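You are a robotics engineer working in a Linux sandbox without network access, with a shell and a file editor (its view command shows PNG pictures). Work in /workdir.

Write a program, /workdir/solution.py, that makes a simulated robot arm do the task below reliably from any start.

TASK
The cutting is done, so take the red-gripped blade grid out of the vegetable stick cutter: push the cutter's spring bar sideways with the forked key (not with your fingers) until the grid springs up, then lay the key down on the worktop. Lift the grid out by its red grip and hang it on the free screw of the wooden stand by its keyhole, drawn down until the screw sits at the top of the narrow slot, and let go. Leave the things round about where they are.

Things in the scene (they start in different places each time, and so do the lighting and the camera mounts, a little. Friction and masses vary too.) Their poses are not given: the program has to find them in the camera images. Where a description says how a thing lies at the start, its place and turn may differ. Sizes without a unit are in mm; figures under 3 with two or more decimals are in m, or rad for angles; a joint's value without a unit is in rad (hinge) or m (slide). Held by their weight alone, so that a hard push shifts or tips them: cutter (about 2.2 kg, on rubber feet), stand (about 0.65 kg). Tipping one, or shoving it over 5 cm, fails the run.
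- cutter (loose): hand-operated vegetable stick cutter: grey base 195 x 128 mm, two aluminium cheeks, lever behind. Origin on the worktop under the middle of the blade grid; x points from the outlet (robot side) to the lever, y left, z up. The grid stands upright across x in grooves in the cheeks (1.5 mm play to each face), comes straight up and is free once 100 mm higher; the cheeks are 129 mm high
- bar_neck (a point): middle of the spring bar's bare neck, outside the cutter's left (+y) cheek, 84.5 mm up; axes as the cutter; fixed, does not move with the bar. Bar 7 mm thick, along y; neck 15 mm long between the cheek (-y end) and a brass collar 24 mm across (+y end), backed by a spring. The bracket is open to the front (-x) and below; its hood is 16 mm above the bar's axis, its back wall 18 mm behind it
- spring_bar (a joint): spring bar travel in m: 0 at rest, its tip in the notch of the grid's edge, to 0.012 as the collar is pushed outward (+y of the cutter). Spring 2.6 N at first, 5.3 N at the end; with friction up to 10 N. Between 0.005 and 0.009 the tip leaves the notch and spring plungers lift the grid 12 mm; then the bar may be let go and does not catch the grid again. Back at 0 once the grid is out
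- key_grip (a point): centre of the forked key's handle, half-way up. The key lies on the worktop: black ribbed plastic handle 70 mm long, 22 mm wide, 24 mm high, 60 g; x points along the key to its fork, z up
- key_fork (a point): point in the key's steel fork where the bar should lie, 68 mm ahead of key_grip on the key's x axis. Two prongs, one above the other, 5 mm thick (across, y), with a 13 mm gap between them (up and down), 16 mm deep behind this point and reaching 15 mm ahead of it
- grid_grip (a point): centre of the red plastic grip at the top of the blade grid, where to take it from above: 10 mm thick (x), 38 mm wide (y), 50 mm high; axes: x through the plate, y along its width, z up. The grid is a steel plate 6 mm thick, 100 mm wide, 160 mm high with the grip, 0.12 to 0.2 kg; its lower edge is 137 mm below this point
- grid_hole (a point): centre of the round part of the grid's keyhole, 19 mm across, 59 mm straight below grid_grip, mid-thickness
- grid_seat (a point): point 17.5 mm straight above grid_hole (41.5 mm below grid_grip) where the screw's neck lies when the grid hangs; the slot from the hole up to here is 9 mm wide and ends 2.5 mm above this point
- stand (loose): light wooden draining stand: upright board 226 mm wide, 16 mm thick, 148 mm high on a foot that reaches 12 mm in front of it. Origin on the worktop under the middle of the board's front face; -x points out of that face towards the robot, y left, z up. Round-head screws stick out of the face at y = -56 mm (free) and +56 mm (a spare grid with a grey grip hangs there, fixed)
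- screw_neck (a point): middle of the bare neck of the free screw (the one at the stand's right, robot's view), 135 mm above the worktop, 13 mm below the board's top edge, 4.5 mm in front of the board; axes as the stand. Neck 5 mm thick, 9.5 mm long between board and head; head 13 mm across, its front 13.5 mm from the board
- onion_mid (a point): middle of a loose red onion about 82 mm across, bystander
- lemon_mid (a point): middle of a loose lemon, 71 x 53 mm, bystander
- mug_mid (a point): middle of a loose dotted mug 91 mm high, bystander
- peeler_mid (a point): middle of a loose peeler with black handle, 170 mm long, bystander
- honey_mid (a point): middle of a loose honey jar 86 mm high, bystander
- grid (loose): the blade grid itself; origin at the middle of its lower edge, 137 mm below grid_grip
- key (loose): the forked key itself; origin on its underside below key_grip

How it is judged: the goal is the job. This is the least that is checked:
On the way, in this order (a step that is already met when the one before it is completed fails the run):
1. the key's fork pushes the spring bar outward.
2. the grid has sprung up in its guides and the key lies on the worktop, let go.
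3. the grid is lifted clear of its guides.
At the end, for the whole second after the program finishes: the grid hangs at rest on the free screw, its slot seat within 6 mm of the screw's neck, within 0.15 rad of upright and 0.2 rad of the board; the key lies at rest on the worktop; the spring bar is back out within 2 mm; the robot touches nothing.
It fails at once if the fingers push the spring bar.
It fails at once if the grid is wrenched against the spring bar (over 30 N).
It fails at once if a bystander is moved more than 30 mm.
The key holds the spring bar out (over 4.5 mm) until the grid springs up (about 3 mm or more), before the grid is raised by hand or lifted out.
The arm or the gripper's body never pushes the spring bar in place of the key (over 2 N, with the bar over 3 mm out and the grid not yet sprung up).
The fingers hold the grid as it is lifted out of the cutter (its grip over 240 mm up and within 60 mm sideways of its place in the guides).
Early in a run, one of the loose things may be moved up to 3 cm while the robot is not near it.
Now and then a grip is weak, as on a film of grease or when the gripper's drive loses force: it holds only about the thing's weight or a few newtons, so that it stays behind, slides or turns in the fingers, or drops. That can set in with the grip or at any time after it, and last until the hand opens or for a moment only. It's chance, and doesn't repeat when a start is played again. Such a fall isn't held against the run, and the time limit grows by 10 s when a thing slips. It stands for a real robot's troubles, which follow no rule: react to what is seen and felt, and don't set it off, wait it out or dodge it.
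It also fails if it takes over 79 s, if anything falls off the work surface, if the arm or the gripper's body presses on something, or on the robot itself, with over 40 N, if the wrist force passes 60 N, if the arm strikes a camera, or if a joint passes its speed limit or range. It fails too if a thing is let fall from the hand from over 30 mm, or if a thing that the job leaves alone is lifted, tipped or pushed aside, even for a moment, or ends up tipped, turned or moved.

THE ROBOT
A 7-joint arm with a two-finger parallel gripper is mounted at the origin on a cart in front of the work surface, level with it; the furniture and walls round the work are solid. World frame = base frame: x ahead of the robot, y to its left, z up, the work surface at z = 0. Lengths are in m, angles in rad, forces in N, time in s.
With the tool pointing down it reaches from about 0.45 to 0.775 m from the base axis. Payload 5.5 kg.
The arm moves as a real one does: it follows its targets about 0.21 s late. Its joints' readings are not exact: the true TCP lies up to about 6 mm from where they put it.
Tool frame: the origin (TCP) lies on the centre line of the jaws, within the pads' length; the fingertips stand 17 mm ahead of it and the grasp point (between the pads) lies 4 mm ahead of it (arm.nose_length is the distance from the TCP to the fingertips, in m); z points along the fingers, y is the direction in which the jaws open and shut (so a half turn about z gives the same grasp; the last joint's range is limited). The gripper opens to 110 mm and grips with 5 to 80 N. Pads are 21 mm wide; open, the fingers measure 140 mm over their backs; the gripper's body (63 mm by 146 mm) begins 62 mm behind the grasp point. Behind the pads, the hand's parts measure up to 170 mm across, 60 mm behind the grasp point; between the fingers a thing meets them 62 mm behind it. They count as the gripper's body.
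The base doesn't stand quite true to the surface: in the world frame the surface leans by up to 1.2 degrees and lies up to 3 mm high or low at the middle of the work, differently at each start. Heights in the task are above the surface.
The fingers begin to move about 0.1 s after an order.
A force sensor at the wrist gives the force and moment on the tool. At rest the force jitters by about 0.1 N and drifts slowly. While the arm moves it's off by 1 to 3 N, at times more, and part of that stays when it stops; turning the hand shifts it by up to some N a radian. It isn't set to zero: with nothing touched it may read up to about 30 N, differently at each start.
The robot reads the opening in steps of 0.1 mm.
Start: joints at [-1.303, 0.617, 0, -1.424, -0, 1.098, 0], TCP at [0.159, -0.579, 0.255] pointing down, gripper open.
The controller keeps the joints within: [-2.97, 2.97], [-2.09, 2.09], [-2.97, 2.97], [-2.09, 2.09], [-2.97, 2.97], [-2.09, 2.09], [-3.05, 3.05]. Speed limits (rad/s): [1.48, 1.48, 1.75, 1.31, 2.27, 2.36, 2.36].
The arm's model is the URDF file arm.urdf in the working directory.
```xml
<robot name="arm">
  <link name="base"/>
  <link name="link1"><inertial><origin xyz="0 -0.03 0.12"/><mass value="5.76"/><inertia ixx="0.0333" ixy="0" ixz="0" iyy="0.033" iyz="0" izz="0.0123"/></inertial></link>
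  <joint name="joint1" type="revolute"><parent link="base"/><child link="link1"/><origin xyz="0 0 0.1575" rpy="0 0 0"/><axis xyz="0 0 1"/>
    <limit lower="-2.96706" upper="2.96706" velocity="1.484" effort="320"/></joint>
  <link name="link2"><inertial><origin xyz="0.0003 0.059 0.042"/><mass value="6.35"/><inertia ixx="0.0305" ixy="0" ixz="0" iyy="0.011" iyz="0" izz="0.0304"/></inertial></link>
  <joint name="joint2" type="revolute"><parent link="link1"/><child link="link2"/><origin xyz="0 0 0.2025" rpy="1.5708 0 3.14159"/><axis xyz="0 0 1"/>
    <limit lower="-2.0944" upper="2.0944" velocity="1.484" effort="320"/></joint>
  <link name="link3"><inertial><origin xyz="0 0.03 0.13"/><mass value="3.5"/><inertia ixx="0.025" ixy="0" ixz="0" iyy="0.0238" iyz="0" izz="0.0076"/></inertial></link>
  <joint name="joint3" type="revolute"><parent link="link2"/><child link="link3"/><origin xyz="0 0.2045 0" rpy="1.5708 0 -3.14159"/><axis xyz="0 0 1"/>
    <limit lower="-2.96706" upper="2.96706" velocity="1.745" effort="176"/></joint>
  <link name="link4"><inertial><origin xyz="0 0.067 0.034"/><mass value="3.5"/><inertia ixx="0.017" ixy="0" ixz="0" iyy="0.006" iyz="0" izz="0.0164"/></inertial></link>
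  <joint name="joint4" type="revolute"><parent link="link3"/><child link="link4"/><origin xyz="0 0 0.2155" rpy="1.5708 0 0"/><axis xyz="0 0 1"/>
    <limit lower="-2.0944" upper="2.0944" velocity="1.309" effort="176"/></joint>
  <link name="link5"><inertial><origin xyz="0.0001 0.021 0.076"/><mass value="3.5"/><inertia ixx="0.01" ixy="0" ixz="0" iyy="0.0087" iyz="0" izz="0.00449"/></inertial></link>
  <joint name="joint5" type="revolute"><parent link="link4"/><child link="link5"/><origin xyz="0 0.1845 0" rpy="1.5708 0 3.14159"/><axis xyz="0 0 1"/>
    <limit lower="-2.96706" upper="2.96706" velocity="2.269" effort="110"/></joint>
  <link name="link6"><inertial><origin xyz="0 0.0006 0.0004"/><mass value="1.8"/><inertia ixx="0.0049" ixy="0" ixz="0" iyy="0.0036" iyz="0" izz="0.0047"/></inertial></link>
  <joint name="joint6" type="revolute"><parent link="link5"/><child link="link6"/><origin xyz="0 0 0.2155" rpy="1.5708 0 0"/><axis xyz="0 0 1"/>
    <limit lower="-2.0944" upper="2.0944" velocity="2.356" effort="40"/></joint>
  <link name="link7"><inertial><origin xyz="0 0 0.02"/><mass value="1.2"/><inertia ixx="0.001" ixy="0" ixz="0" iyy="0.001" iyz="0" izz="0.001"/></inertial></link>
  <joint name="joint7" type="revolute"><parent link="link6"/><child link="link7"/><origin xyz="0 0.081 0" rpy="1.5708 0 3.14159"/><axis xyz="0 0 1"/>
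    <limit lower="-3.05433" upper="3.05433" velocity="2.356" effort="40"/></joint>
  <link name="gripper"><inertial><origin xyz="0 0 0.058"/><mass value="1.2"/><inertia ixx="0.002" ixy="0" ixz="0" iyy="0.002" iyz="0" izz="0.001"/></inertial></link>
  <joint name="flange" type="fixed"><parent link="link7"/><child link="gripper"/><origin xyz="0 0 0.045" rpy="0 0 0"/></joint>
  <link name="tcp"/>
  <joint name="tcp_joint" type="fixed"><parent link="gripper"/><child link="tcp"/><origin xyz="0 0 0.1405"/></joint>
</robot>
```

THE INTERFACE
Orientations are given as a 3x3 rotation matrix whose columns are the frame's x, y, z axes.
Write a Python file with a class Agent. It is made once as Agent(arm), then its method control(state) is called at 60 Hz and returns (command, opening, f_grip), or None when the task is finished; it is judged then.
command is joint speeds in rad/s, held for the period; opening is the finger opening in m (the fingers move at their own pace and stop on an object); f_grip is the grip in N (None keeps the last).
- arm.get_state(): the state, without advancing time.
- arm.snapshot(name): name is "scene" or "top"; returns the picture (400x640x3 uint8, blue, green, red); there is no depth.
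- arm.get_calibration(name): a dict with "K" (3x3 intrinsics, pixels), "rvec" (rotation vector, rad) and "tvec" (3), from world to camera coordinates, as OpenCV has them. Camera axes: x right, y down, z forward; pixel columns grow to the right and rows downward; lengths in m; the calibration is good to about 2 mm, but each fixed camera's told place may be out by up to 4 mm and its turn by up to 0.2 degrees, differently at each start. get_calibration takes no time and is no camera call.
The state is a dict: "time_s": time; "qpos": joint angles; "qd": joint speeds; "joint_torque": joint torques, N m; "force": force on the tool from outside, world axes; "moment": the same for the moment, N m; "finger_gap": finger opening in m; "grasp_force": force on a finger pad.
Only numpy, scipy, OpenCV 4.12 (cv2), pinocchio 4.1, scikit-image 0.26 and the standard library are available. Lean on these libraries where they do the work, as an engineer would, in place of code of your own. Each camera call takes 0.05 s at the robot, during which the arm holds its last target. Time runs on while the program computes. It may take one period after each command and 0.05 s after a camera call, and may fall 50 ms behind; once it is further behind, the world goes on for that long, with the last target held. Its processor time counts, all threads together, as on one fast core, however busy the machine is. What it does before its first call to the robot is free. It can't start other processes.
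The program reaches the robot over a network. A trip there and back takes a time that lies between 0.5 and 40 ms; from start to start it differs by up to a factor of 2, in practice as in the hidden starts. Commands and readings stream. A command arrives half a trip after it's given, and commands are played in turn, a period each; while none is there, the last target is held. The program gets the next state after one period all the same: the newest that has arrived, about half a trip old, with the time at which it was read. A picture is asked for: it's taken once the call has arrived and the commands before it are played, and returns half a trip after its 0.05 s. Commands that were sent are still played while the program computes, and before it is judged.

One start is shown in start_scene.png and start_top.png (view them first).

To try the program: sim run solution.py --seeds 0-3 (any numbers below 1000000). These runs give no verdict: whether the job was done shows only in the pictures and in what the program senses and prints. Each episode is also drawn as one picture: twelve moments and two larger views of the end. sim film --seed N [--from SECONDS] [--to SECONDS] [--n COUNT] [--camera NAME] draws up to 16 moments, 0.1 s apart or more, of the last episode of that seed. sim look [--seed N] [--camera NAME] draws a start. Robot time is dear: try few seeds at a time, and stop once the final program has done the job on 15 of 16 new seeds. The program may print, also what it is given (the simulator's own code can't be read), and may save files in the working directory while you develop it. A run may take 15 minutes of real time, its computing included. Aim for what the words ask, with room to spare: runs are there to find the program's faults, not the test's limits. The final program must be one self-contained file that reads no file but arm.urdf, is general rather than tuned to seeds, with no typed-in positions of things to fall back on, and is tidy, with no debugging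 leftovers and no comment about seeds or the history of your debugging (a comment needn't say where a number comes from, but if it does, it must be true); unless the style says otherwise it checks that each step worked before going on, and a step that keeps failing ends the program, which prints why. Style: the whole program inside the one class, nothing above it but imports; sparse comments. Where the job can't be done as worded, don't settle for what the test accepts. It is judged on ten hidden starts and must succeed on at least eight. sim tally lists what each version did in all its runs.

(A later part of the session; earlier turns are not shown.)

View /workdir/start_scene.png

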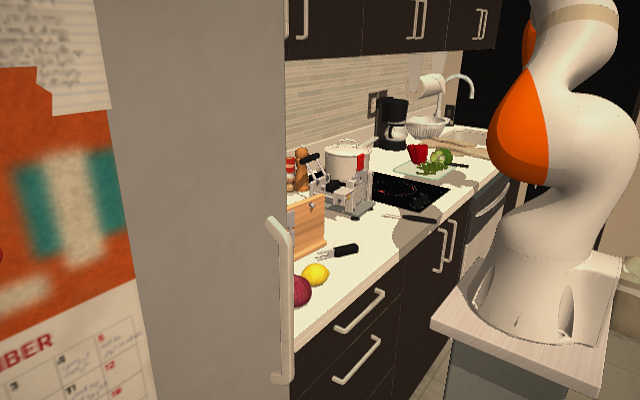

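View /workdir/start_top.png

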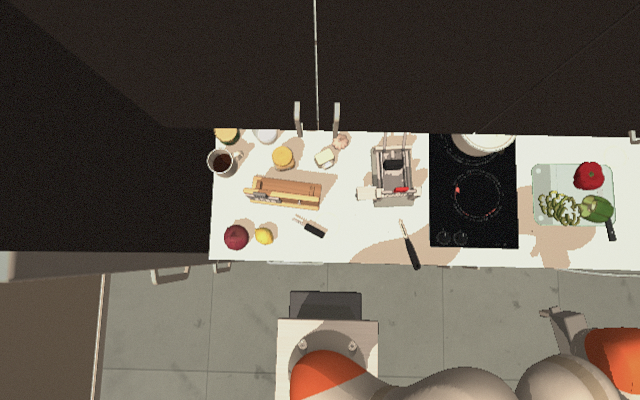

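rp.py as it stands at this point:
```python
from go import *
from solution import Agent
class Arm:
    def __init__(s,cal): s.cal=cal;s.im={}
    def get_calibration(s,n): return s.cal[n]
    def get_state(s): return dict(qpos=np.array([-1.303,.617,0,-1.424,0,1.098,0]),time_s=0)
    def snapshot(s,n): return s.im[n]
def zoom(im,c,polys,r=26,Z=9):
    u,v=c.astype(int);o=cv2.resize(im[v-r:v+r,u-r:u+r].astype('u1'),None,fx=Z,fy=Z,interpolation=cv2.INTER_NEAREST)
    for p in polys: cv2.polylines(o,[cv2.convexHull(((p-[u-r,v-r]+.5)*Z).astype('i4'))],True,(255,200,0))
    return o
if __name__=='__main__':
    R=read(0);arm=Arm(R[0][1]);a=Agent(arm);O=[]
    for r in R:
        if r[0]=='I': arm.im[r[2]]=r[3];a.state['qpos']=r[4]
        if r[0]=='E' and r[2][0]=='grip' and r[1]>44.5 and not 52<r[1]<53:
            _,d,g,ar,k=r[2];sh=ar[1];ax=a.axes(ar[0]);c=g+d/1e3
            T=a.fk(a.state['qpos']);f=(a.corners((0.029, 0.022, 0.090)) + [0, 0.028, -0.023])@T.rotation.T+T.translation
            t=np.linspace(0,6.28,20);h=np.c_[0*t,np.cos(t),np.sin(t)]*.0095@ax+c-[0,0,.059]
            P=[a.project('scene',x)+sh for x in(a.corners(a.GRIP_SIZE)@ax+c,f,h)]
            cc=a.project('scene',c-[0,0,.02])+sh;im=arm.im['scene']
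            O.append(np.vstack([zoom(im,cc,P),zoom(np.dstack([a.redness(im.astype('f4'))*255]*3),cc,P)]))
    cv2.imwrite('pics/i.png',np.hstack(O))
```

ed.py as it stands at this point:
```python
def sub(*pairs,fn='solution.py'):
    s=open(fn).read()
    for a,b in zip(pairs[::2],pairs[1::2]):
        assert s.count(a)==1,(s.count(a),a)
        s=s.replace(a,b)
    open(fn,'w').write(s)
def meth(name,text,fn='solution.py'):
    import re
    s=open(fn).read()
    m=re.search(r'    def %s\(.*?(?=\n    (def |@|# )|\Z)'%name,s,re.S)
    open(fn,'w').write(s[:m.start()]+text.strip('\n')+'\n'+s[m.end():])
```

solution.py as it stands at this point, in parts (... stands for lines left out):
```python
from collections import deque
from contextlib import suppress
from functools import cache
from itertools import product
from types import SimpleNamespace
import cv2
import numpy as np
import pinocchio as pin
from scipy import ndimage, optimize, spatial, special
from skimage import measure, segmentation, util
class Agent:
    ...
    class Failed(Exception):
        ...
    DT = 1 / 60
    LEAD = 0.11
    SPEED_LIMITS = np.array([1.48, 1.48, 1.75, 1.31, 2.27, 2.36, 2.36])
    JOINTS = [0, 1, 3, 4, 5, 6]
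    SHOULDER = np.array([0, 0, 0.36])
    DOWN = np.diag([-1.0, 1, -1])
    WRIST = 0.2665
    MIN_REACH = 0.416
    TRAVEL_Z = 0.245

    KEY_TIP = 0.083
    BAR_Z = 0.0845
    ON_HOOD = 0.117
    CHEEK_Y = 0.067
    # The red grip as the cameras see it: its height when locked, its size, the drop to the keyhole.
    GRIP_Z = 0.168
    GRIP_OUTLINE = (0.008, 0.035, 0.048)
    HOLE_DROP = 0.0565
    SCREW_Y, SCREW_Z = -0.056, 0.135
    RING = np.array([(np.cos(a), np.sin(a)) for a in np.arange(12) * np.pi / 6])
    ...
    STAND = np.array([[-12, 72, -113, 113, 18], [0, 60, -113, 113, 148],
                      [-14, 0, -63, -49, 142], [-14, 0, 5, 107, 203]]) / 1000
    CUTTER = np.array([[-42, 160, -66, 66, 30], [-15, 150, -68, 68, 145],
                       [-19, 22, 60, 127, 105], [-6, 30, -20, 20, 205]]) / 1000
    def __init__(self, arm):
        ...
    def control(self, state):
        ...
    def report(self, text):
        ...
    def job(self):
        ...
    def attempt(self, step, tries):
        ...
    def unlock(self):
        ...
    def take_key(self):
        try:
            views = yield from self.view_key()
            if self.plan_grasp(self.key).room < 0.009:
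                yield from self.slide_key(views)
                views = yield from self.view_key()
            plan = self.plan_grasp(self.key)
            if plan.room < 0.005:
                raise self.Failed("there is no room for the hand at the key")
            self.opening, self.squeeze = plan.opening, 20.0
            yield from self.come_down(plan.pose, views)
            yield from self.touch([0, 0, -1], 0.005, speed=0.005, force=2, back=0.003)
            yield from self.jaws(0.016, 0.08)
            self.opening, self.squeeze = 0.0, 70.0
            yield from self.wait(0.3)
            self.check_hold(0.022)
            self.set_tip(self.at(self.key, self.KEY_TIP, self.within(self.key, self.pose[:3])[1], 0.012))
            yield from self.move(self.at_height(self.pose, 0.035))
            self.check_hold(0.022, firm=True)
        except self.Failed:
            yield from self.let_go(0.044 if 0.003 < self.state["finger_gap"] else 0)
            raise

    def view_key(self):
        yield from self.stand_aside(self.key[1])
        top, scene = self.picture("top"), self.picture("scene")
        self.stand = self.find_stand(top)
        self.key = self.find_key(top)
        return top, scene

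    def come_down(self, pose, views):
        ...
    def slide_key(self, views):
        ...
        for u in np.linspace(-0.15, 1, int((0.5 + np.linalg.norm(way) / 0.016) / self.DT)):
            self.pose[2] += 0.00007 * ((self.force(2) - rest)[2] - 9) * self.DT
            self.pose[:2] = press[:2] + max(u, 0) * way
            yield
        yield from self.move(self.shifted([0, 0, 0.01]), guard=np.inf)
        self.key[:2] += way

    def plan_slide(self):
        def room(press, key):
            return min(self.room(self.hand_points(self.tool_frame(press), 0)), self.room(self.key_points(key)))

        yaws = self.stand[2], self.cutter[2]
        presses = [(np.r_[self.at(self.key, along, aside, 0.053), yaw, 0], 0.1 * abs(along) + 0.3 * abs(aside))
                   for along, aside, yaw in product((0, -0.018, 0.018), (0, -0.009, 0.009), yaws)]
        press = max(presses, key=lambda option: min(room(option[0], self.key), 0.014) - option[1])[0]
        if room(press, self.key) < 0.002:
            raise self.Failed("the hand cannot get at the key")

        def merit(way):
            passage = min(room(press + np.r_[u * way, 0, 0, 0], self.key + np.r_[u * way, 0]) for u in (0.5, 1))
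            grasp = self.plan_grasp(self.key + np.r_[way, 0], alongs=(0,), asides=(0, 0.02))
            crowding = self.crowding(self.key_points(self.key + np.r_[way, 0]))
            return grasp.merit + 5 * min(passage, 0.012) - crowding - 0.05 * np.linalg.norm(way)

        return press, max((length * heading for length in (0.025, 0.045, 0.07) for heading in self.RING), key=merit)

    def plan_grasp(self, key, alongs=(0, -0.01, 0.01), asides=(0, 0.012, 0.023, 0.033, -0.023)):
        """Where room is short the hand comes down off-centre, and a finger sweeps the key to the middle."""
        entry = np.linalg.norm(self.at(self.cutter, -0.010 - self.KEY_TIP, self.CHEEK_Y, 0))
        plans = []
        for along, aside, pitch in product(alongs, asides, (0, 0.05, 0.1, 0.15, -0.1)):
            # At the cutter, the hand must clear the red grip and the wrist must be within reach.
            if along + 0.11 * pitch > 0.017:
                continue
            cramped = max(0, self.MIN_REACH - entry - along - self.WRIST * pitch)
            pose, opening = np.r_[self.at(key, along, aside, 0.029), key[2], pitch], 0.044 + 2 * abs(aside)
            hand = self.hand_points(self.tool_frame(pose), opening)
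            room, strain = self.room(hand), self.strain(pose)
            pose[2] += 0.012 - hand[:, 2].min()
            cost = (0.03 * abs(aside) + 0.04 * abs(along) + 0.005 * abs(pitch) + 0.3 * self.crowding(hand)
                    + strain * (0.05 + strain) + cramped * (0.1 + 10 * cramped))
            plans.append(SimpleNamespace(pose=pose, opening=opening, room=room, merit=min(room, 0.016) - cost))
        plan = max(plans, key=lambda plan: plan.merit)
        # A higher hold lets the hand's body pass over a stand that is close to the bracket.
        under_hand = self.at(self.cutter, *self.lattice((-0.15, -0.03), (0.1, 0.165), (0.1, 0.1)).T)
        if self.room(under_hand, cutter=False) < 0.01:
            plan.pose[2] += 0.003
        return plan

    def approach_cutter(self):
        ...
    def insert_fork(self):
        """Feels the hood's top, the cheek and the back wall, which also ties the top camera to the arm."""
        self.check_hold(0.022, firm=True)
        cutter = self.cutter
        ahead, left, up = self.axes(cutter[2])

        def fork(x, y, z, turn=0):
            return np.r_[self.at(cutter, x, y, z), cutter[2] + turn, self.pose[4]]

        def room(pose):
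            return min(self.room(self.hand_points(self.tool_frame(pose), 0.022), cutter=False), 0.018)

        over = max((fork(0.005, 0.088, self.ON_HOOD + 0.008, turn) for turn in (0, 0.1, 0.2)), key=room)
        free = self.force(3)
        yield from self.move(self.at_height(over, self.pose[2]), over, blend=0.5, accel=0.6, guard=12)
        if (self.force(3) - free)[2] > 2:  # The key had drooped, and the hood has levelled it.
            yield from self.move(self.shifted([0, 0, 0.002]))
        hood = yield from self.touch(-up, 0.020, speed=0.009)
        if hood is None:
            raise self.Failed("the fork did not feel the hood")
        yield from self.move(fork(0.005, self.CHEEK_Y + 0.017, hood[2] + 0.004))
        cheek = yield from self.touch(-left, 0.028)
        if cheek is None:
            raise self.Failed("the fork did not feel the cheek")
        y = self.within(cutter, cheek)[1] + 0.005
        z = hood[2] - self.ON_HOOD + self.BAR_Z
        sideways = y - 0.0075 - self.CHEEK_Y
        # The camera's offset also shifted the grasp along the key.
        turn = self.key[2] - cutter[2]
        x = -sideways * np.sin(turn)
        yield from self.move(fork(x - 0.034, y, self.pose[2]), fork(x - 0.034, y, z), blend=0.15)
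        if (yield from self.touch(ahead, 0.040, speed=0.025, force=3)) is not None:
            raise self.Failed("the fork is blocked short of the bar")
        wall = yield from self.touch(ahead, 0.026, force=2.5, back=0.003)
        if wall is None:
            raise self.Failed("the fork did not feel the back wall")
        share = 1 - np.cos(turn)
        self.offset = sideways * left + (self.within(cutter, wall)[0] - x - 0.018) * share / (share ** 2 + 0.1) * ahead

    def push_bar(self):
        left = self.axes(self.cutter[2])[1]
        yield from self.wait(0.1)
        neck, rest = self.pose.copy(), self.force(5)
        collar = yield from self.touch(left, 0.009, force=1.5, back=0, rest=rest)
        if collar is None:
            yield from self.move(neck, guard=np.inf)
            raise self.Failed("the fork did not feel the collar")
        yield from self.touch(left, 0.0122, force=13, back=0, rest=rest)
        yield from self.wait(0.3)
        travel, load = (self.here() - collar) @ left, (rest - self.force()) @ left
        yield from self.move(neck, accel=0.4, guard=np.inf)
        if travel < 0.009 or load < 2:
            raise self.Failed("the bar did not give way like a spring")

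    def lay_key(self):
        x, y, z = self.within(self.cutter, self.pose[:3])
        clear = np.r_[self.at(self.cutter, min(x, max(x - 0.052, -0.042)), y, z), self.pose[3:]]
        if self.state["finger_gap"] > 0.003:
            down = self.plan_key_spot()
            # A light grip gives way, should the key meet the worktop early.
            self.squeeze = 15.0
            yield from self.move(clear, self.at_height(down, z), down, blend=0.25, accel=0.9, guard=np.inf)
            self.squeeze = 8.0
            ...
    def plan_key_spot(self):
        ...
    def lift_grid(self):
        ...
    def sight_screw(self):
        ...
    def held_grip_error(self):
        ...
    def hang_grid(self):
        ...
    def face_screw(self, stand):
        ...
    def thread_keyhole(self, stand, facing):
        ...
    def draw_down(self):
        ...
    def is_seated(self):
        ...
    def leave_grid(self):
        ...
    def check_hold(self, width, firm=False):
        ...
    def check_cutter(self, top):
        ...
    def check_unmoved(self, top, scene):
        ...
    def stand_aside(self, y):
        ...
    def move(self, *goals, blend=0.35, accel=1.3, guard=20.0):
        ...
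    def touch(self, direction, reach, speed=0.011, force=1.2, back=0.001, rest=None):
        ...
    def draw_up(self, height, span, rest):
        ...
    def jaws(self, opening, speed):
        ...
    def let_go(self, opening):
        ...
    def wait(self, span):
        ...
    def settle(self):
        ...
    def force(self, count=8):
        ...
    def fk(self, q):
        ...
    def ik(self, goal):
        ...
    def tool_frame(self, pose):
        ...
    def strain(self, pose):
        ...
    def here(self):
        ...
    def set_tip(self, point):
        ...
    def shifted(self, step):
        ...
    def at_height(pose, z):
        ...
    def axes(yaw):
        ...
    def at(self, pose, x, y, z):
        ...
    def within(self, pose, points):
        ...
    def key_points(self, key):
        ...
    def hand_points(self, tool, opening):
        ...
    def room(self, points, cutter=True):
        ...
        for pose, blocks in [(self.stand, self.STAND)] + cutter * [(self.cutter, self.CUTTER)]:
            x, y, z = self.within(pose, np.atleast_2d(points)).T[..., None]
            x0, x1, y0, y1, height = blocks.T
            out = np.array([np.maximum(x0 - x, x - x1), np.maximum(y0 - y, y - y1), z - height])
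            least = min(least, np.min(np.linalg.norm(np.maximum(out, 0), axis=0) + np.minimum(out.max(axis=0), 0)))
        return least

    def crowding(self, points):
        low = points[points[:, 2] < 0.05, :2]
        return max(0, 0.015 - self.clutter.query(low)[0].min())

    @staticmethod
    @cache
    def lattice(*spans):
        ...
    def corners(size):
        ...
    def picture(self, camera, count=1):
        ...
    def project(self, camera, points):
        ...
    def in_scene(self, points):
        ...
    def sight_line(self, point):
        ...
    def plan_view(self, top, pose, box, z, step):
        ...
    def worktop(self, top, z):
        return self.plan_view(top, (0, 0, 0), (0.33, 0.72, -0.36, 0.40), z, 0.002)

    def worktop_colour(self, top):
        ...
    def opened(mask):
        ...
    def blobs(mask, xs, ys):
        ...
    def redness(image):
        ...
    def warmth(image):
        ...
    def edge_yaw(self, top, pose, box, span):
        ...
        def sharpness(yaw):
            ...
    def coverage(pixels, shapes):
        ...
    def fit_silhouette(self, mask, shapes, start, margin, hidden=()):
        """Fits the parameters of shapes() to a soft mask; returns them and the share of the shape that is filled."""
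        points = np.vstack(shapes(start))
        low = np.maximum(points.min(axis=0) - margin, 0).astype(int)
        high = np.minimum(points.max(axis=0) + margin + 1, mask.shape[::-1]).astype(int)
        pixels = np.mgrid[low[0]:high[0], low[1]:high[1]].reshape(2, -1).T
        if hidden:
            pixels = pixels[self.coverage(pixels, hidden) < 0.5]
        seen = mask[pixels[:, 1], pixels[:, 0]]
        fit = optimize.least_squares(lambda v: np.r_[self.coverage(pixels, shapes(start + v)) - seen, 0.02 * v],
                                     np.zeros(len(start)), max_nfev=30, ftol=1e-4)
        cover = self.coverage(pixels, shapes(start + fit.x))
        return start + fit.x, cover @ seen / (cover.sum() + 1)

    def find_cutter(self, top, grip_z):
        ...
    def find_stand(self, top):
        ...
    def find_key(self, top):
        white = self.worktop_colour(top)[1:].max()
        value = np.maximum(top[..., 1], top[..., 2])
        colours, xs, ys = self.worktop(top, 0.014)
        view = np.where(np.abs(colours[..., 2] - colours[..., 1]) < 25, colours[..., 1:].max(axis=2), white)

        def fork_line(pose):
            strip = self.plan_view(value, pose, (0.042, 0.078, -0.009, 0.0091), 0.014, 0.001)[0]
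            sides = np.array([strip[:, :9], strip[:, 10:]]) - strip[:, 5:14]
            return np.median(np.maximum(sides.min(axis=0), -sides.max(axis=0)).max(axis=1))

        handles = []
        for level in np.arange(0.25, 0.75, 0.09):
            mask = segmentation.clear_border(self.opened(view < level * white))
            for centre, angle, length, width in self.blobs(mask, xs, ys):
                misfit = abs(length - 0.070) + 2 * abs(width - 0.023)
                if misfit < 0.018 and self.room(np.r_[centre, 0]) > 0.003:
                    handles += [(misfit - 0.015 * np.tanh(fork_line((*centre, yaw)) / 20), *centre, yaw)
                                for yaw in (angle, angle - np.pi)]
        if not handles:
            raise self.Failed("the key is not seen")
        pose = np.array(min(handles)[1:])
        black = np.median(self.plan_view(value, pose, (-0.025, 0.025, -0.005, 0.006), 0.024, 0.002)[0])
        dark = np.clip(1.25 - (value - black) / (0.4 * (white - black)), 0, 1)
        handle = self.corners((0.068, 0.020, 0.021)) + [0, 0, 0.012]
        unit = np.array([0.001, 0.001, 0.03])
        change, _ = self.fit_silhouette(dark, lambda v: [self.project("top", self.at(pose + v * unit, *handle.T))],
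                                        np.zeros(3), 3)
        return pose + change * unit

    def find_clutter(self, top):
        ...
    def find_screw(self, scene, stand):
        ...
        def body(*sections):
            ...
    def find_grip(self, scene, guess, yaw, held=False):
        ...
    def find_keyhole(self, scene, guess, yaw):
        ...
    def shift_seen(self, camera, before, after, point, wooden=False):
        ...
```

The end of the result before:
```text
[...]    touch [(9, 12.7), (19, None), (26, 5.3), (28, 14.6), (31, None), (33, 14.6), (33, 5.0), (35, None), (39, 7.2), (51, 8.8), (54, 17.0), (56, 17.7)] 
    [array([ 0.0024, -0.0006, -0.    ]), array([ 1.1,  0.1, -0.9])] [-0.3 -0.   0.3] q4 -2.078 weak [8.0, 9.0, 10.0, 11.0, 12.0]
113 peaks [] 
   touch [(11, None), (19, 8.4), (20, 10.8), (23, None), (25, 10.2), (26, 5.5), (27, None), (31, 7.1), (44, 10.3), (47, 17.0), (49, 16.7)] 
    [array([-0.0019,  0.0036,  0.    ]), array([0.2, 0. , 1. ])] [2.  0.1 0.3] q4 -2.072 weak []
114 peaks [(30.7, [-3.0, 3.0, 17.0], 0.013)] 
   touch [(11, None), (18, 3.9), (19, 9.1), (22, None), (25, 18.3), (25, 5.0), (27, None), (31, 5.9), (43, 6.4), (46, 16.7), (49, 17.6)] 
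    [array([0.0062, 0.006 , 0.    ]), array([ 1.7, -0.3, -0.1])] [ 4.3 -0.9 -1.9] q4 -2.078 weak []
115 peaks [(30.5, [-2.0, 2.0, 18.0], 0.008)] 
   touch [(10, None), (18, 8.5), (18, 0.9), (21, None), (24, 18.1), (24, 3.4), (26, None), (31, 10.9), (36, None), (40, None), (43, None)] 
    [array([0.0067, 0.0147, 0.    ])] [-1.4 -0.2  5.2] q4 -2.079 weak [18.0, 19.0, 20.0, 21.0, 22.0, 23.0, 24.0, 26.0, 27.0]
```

```bash
cd /workdir; python3 - <<'E'
from rp import *
for s,a,b in((106,0,6.8),(115,5,38),(110,18,60),(109,14,45)):
    print(s)
    for r in read(s):
        if r[0]=='E' and a<=r[1]<b: print(' ',round(r[1],1),*(r[2][:2] if r[2][0] in('grip','hole') else r[2]))
    L=np.array([r[1] for r in read(s) if r[0]=='L']);m=(L[:,14]>50)&(L[:,13]<.03);print(L[m][::100][:,[0,13,14]].T*[[1],[1e3],[1]])
ims(106,6.5,6.8,3);a=cv2.imread('pics/i.png');ims(115,30,37,3);b=cv2.imread('pics/i.png');cv2.imwrite('pics/i.png',np.vstack([np.hstack([a,a*0]),b]));pl(115,10,38)
E
```

View /workdir/pics/i.png

View /workdir/pics/p.png

```text
106
  0.0 find_cutter [ 0.5292 -0.2127 -0.016 ]
  0.0 find_stand [ 0.4779  0.1246 -0.1769]
  0.0 find_key [ 0.4692 -0.0765  0.8461]
  0.0 grip [ 7.3 -0.1  0.2]
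  2.0 find_stand [ 0.4779  0.1245 -0.1773]
  2.0 find_key [ 0.4692 -0.0764  0.8485]
  2.0 plan_slide (array([ 0.4692, -0.0764,  0.053 , -0.1773,  0.    ]), array([-0.045,  0.   ]))
  2.0 plan [0.    0.    0.053] [-0.1773  0.    ] 0.0133 0.0
  4.7 REPORT take_key: the stand or the key has been moved
  6.4 find_stand [ 0.499   0.1114 -0.1783]
  6.4 find_key [ 0.4692 -0.0764  0.8478]
  6.7 REPORT take_key: the hand cannot get at the key
[]
115
  5.5 find_stand [ 0.5254  0.1434 -0.1336]
  5.5 find_key [ 0.4175 -0.0899  1.1939]
  5.5 plan [-0.01    0.023   0.0307] [1.1939 0.1   ] 0.0154 0.012653159237250517
  10.3 touch [ 0  0 -1] 5.0 None None
  13.9 find_cutter [ 0.5262 -0.1907  0.141 ]
  17.5 touch [-0. -0. -1.] 20.0 8.5 [ 0.5187 -0.1029  0.1165]
  18.4 touch [ 0.1 -1.  -0. ] 28.0 0.9 [ 0.5194 -0.1077  0.1205]
  21.4 touch [1.  0.1 0. ] 40.0 None None
  23.6 touch [1.  0.1 0. ] 26.0 18.1 [ 0.5259 -0.1017  0.0839]
  23.6 offset [0.0067 0.0147 0.    ]
  24.2 touch [-0.1  1.   0. ] 9.0 3.4 [ 0.5225 -0.0988  0.0839]
  25.6 touch [-0.1  1.   0. ] 12.2 None None
  26.4 plan_key_spot [ 0.4755 -0.0969  0.019   0.141   0.1   ]
  30.6 touch [ 0  0 -1] 15.0 10.9 [ 0.4754 -0.0969  0.0081]
  32.9 find_key [ 0.3995 -0.1115  0.1274]
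  32.9 grip [-1.4 -0.2  5.2]
  32.9 find_cutter [ 0.5266 -0.1948  0.141 ]
  32.9 find_stand [ 0.5253  0.1433 -0.136 ]
  32.9 find_screw [ 4.3767 -1.9175]
  35.6 draw_up [-0.1 -1.3  0. ]
  35.9 draw_up [-0.1 -0.6  0. ]
  36.2 touch [ 0  0 -1] -5.0 None None
  37.3 REPORT lift_grid: the red grip is not where it is expected
[[11.2833 12.95   14.6667 16.3833 18.05   19.7167 21.3833 23.05   24.7167 26.3833]
 [24.53   24.53   24.53   23.43   22.66   22.66   22.66   22.66   22.77   22.66  ]
 [59.8264 59.7308 59.7401 62.6162 64.9235 65.0772 65.0771 65.0773 66.0409 65.0784]]
110
  18.7 find_stand [ 0.5011  0.0619 -0.0907]
  18.7 find_key [0.4073 0.0534 1.2532]
  18.7 plan [0.     0.023  0.0336] [1.2532 0.15  ] 0.0179 0.005169255623626768
  23.6 touch [ 0  0 -1] 5.0 None None
  27.4 find_cutter [ 0.5133 -0.2189 -0.009 ]
  31.1 touch [-0.  0. -1.] 20.0 7.5 [ 0.5191 -0.1309  0.1175]
  32.0 touch [-0. -1. -0.] 28.0 1.2 [ 0.519  -0.1361  0.1215]
  35.0 touch [ 1. -0. -0.] 40.0 None None
  37.7 touch [ 1. -0. -0.] 26.0 24.3 [ 0.5317 -0.1312  0.085 ]
  37.7 offset [0.0148 0.0132 0.    ]
  38.4 touch [0. 1. 0.] 9.0 3.6 [ 0.5287 -0.1276  0.0849]
  39.7 touch [0. 1. 0.] 12.2 None None
  40.6 plan_key_spot [ 0.4368 -0.1582  0.019  -0.009   0.15  ]
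  45.7 touch [ 0  0 -1] 15.0 None None
  48.1 find_key [ 0.6195  0.3318 -0.5827]
  48.1 grip [-0.3  0.   5.1]
  48.1 find_cutter [ 0.5133 -0.2218 -0.006 ]
  48.1 find_stand [ 0.5013  0.062  -0.0924]
  48.1 find_screw [ 5.6071 -0.3127]
  50.9 draw_up [ 0.  -1.4  0. ]
  51.1 draw_up [ 0.  -0.6  0. ]
  51.1 grip [ 7.9 -0.  -5.2]
  52.8 draw_up [ 0.  -0.3 65. ]
  52.8 grip [ 6.9 -0.  -4. ]
  54.0 draw_up [ 0.  0. 43.]
  54.0 grip [ 5.8 -0.  -3.6]
  56.5 grip [ 7.4 -0.7 -4.8]
  58.9 touch [ 1.  -0.1 -0. ] 17.0 None None
  58.9 grip [ 8.1 -0.7 -5. ]
  58.9 hole [-1.2  0.1  1.3]
  58.9 grip [ 8.1 -0.7 -5. ]
  58.9 grip [ 8.1 -0.7 -5. ]
[[24.6333 26.3    28.0167 29.7333 31.4    33.0667 34.7333 36.4    38.0667 39.7333]
 [22.44   22.33   22.33   22.33   22.33   22.33   22.33   22.33   22.33   22.44  ]
 [66.0003 65.7534 65.7536 65.7536 65.7538 65.7538 65.7537 65.7534 65.7537 66.6911]]
109
  14.6 find_stand [0.5114 0.2285 0.0205]
  14.6 find_key [ 0.4516 -0.064   1.3269]
  14.6 plan [-0.     0.023  0.029] [1.3269 0.    ] 0.0223 0.0
  19.4 touch [ 0  0 -1] 5.0 None None
  23.3 find_cutter [ 0.5336 -0.2    -0.075 ]
  26.4 touch [-0.  0. -1.] 20.0 4.0 [ 0.5452 -0.1126  0.121 ]
  27.2 touch [-0.1 -1.  -0. ] 28.0 -0.1 [ 0.5449 -0.1165  0.1249]
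  30.2 touch [ 1.  -0.1 -0. ] 40.0 None None
  32.3 touch [ 1.  -0.1 -0. ] 26.0 16.3 [ 0.5482 -0.1117  0.0884]
  32.3 offset [0.0056 0.0142 0.    ]
  33.0 touch [0.1 1.  0. ] 9.0 3.9 [ 0.5455 -0.1076  0.0884]
  34.3 touch [0.1 1.  0. ] 12.2 None None
  35.2 plan_key_spot [ 0.5042 -0.0975  0.019  -0.075   0.    ]
  38.5 touch [ 0  0 -1] 15.0 6.7 [ 0.5043 -0.0975  0.0123]
  40.8 find_key [ 0.4299 -0.1022 -0.0811]
  40.8 grip [-1.2  0.1  5.7]
  40.8 find_cutter [ 0.5331 -0.2027 -0.072 ]
  40.8 find_stand [0.5114 0.2285 0.022 ]
  40.8 find_screw [1.6743 0.4605]
  43.4 draw_up [ 0.  -0.4  0. ]
  43.7 draw_up [ 0.  -0.4  0. ]
  43.7 grip [ 0.5 -0.   5.7]
[[20.4    22.0667 23.7917 25.5083 27.175  28.8417 30.5083 32.175  33.8417]
 [22.22   22.11   22.11   22.11   22.     22.     22.     22.     22.    ]
 [64.7463 67.5943 67.5942 67.5941 68.2719 68.2718 68.2718 68.2715 68.6283]]
Traceback (most recent call last):
  File "<stdin>", line 7, in <module>
  File "/workdir/go.py", line 21, in ims
    n=int(1900//o[0].shape[1]);n=min(n,len(o));o+=[o[0]*0]*(-len(o)%n);cv2.imwrite('pics/i.png',np.vstack([np.hstack(o[i:i+n]) for i in range(0,len(o),n)]))
                ~^^^
IndexError: list index out of range
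```

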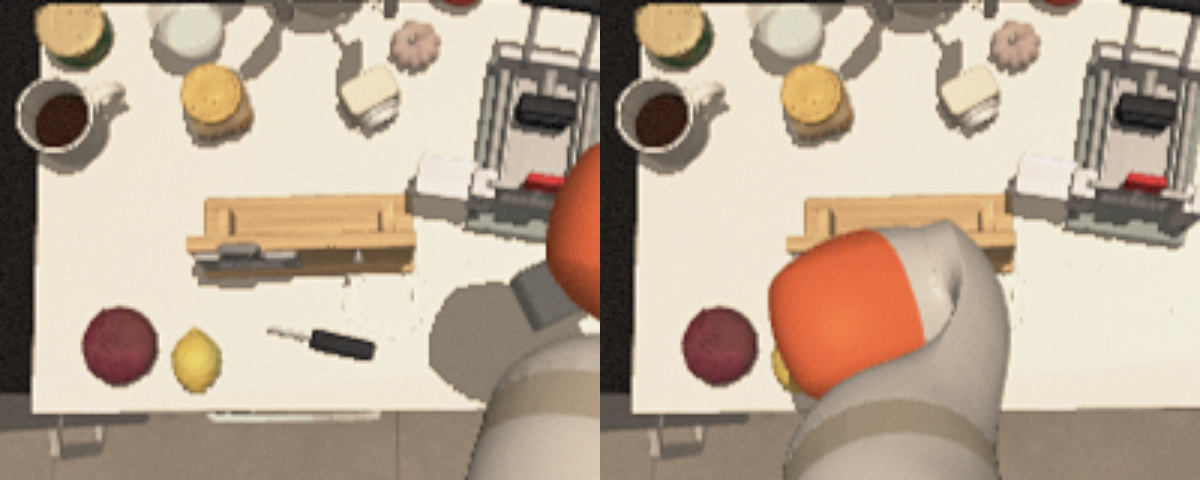

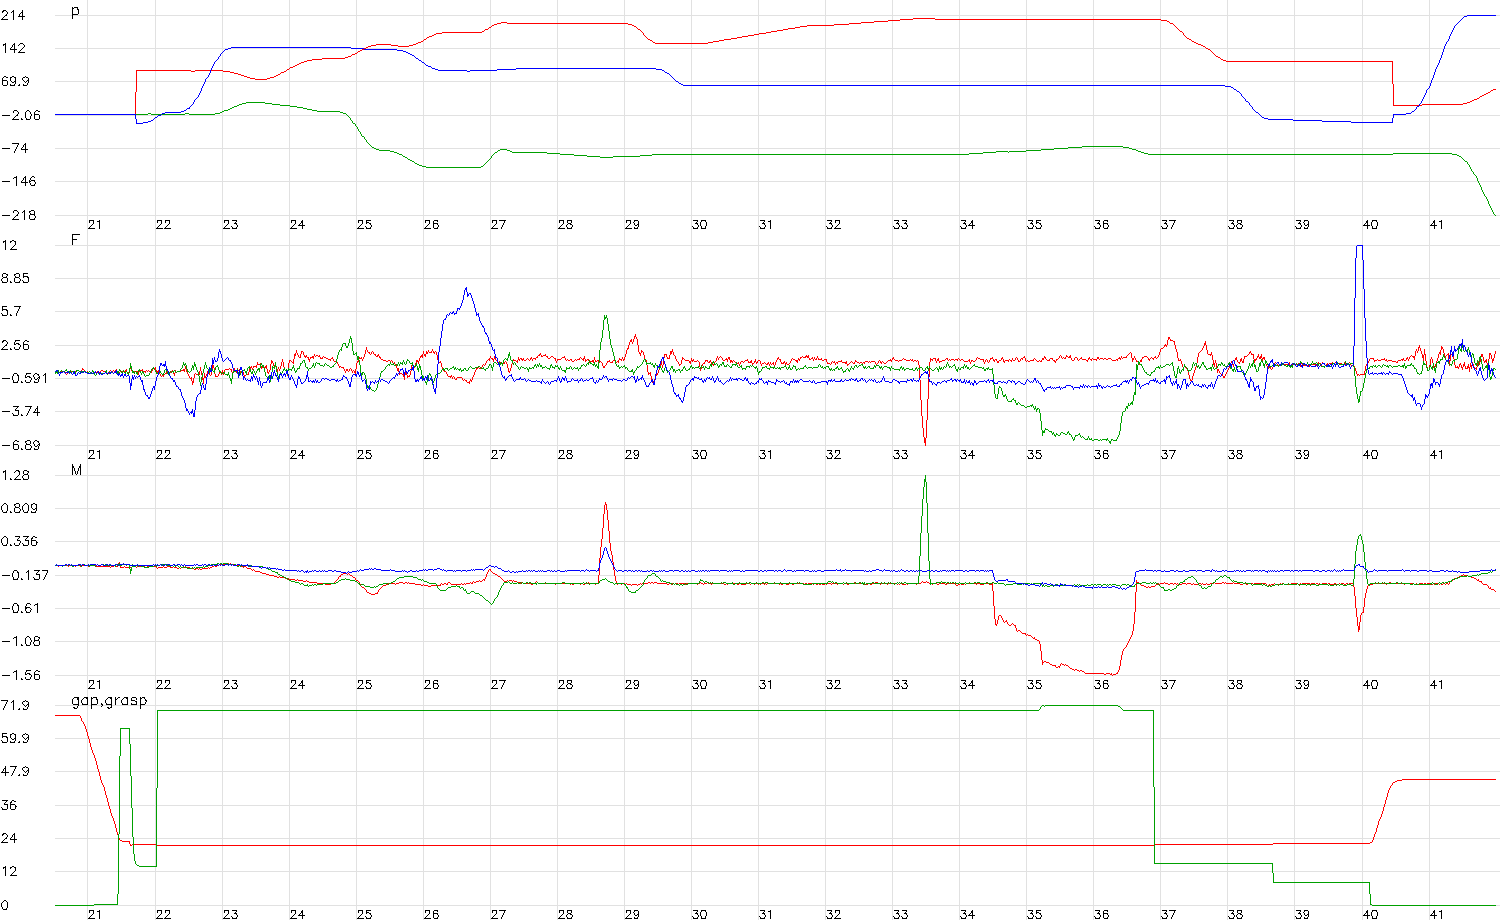

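```bash
cd /workdir; python3 - <<'E'
from rp import *
for s in [0,2,3,6,10,100,101,102,103,104,105,*range(107,116)]:
    R=read(s);L=np.array([r[1] for r in R if r[0]=='L']);m=(L[:,14]>50)&(L[:,13]<.03)&(L[:,13]>.01);print(s,L[m][[60,-5]][:,[13,14]].ravel()*[1e3,1,1e3,1],[r[2][1] for r in R if r[0]=='E' and r[2][0] in('offset','plan')][-2:])
ims(106,6.3,6.5,3);a=cv2.imread('pics/i.png');ims(110,48,48.2,3);c=cv2.imread('pics/i.png');ims(115,32,37,3);b=cv2.imread('pics/i.png');print(a.shape,b.shape,c.shape)
cv2.imwrite('pics/i.png',np.vstack([np.hstack([a,c[:510,:900]]),np.hstack([b[:510,:900],b[510:,:900]])]));pl(110,38,48)
E
```

View /workdir/pics/i.png

View /workdir/pics/p.png

```text
0 [22.     67.9988 21.67   69.9959] []
2 [21.67   69.9992 21.67   70.    ] []
3 [21.56   69.8679 21.56   69.8683] [array([0.01  , 0.033 , 0.0295]), array([0.0008, 0.0064, 0.    ])]
6 [21.67   69.9045 21.67   69.9045] [array([0.    , 0.    , 0.0296]), array([-0.0023,  0.0064,  0.    ])]
10 [21.67   69.9603 21.67   69.9603] [array([0.   , 0.023, 0.03 ]), array([-0.0001,  0.0029,  0.    ])]
100 [21.67   69.5978 21.67   69.5977] [array([0.   , 0.   , 0.029]), array([-0.0028,  0.0091,  0.    ])]
101 [21.67   69.6098 21.67   69.6102] [array([-0.01 ,  0.   ,  0.029]), array([0.0007, 0.0026, 0.    ])]
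102 [21.67   69.9896 21.67   69.9898] [array([0.   , 0.   , 0.029]), array([-0.003 ,  0.0022,  0.    ])]
103 [21.67   69.9976 21.67   69.9976] [array([0.   , 0.   , 0.029]), array([ 0.002 , -0.0059,  0.    ])]
104 [21.56 70.   21.56 70.  ] [array([-0.01  ,  0.012 ,  0.0356]), array([0.0032, 0.0036, 0.    ])]
105 [21.67   69.9908 21.67   69.9907] [array([-0.   ,  0.012,  0.029]), array([-0.0012, -0.0025, -0.    ])]
107 [21.67   69.9759 21.67   69.9761] [array([0.   , 0.   , 0.029]), array([-0.0008,  0.0056,  0.    ])]
108 [21.67   69.9777 21.67   69.9778] [array([0.   , 0.   , 0.029]), array([0.0012, 0.0076, 0.    ])]
109 [22.11   67.5945 22.     68.2719] [array([-0.   ,  0.023,  0.029]), array([0.0056, 0.0142, 0.    ])]
110 [22.33   65.7546 22.33   65.7544] [array([0.    , 0.023 , 0.0336]), array([0.0148, 0.0132, 0.    ])]
111 [21.67   69.9956 21.67   69.9957] [array([0.01  , 0.033 , 0.0295]), array([0.0007, 0.0068, 0.    ])]
112 [21.56   69.9271 21.56   69.9276] [array([0.01  , 0.    , 0.0295]), array([ 0.0024, -0.0006, -0.    ])]
113 [21.67   69.9975 21.67   69.9976] [array([0.01 , 0.023, 0.029]), array([-0.0019,  0.0036,  0.    ])]
114 [21.67   69.9059 21.67   69.9057] [array([0.01 , 0.023, 0.029]), array([0.0062, 0.006 , 0.    ])]
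115 [24.53   59.7328 22.66   65.0783] [array([-0.01  ,  0.023 ,  0.0307]), array([0.0067, 0.0147, 0.    ])]
(510, 900, 3) (1020, 1800, 3) (510, 1800, 3)
```

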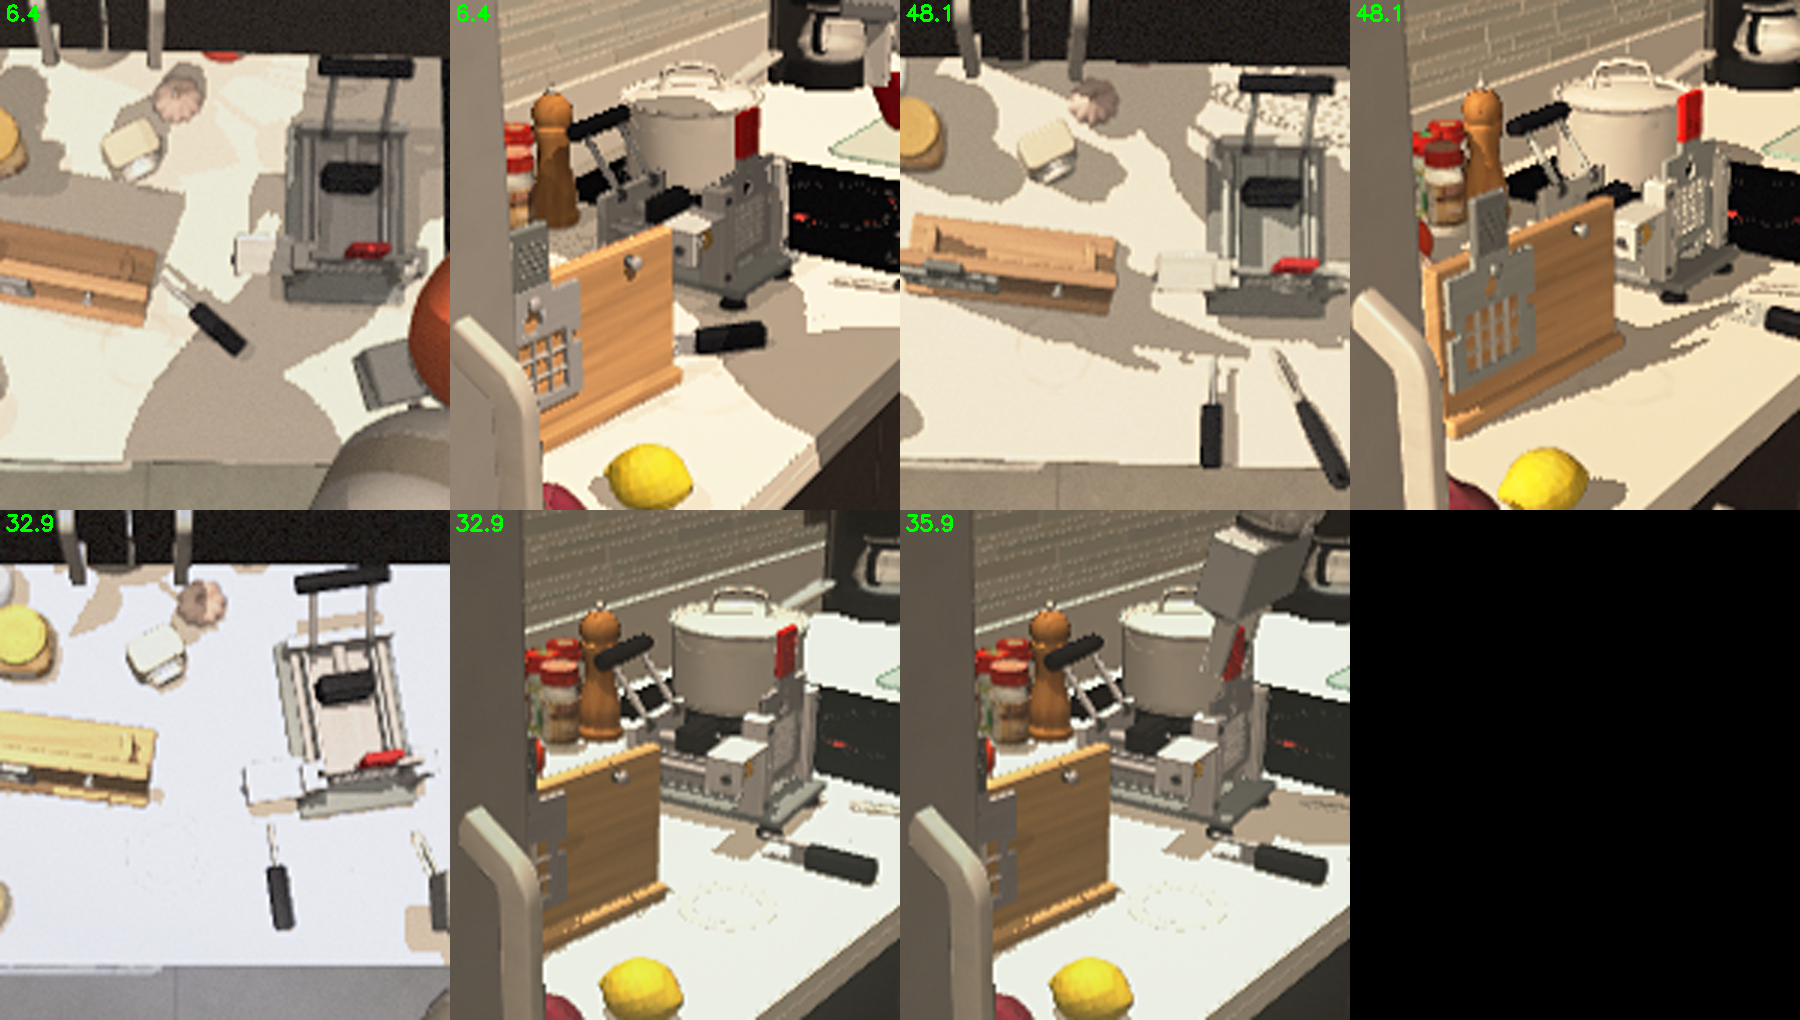

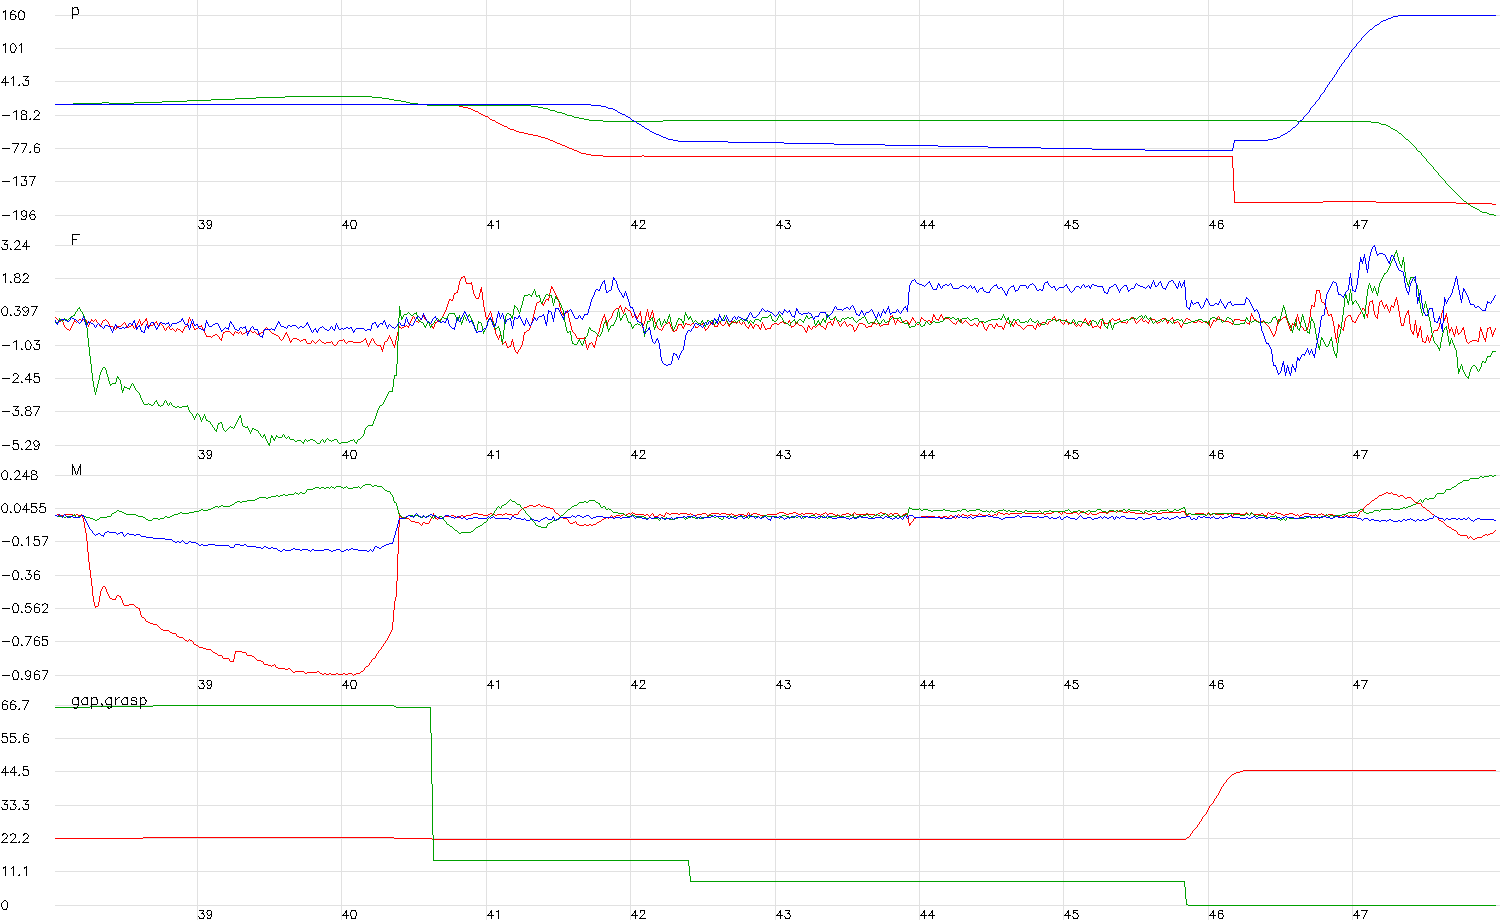

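```bash
cd /workdir; python3 - <<'E'
from ed import *
meth('plan_slide','''
    def plan_slide(self):
        def room(pose):
            return self.room(self.hand_points(self.tool_frame(pose), 0))

        yaws = self.stand[2], self.cutter[2], self.key[2] / 2, self.key[2]
        presses = [(np.r_[self.at(self.key, along, aside, 0.053), yaw, 0], 0.1 * abs(along) + 0.3 * abs(aside))
                   for along, aside, yaw in product((0, -0.018, 0.018), (0, -0.009, 0.009), yaws)]
        press = max(presses, key=lambda option: min(room(option[0]), 0.014) - option[1])[0]
        if room(press) < 0.002:
            raise self.Failed("the hand cannot get at the key")

        def merit(way):
            stages = [(press + np.r_[u * way, 0, 0, 0], self.key_points(self.key + np.r_[u * way, 0])) for u in (0.5, 1)]
            passage = min(min(room(pose), self.room(key)) for pose, key in stages)
            grasp = self.plan_grasp(self.key + np.r_[way, 0], alongs=(0,), asides=(0, 0.02))
            return grasp.merit + 3 * min(passage, 0.012) - self.crowding(stages[-1][1]) - 0.05 * np.linalg.norm(way)

        return press, max((length * heading for length in (0.025, 0.045, 0.07) for heading in self.RING), key=merit)
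''')
meth('crowding','''
    def crowding(self, points):
        """How far the low points intrude on a margin round the other things and along the worktop's edge."""
        low = points[points[:, 2] < 0.05, :2]
        edge = self.WORKTOP[0] + 0.018 - low[:, 0].min()
        return max(0, 0.015 - self.clutter.query(low)[0].min()) + 2 * max(0, edge)
''')
sub('(0, 0, 0), (0.33, 0.72, -0.36, 0.40), z','(0, 0, 0), self.WORKTOP, z','    TRAVEL_Z = 0.245\n','    TRAVEL_Z = 0.245\n    WORKTOP = (0.33, 0.72, -0.36, 0.40)\n',
'''    def crowding(self, points):''','''    def crowding(self, points, edge_weight=2):''','+ 2 * max(0, edge)','+ edge_weight * max(0, edge)','self.crowding(hand)','self.crowding(hand, 0)',
'''            pixels = pixels[self.coverage(pixels, hidden) < 0.5]''','''            pixels = pixels[(self.coverage(pixels, hidden) < 0.5) | (mask[pixels[:, 1], pixels[:, 0]] > 0.9)]''',
'''                    handles += [''','''                    misfit += 0 if self.key is None else 0.03 * np.linalg.norm(centre - self.key[:2])
                    handles += [''','        if not handles:','        if not handles or min(handles)[0] > 0.010:',
'''        wall = yield from self.touch(ahead, 0.026, force=2.5, back=0.003)
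        if wall is None:''','''        if (yield from self.touch(ahead, 0.028, force=2.5, back=0.003)) is None:''',
'''        share = 1 - np.cos(turn)
        self.offset = sideways * left + (self.within(cutter, wall)[0] - x - 0.018) * share / (share ** 2 + 0.1) * ahead
''','''        self.offset = sideways * left
''','''        turn = self.key[2] - cutter[2]
        x = -sideways * np.sin(turn)''','''        x = -sideways * np.sin(self.key[2] - cutter[2])''',
"the cheek and the back wall, which also ties","the cheek and the back wall; the cheek also ties")
s=open('solution.py').read()
s=s.replace('''            yield from self.wait(0.3)
            self.check_hold(0.022)
''','''            yield from self.wait(0.3)
            P=lambda n:print(n,self.state["finger_gap"],self.state["grasp_force"])
            P(self.within(self.key,self.pose[:3]))
            for k in range(2):
                self.squeeze=5.
                yield from self.wait(0.25);P("light")
                self.squeeze=70.
                yield from self.wait(0.25);P("pulse")
            for k in range(2):
                self.opening=self.state["finger_gap"]+.003
                yield from self.wait(0.25)
                self.opening=0
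                yield from self.wait(0.3);P("reclose")
            self.script=iter(())
            yield
''')
open('t2.py','w').write(s)
E
sim run t2.py --seeds 115
```

```text
seed 115: ran (14.87 s, 0.07 s of it while the program computed)
  peaks (forces smoothed over 0.04 s; joint_speed as a share of its limit): {'wrist_N': 2.81, 'joint_speed': 0.52}
  printed:
    4.0 s: take_key: the stand or the key has been moved
    [-0.01        0.023       0.02571959] 0.02453 59.67500612139702
    light 0.02453 4.451843735296279
    pulse 0.02222 66.86691052542301
    light 0.02266 4.826230779290199
    pulse 0.02178 68.66732785032582
    reclose 0.02178 68.74297250941027
    reclose 0.02178 68.81359598935546
seed 115 drawn, picture: /workdir/pics/film_46_115.png
1 run
```

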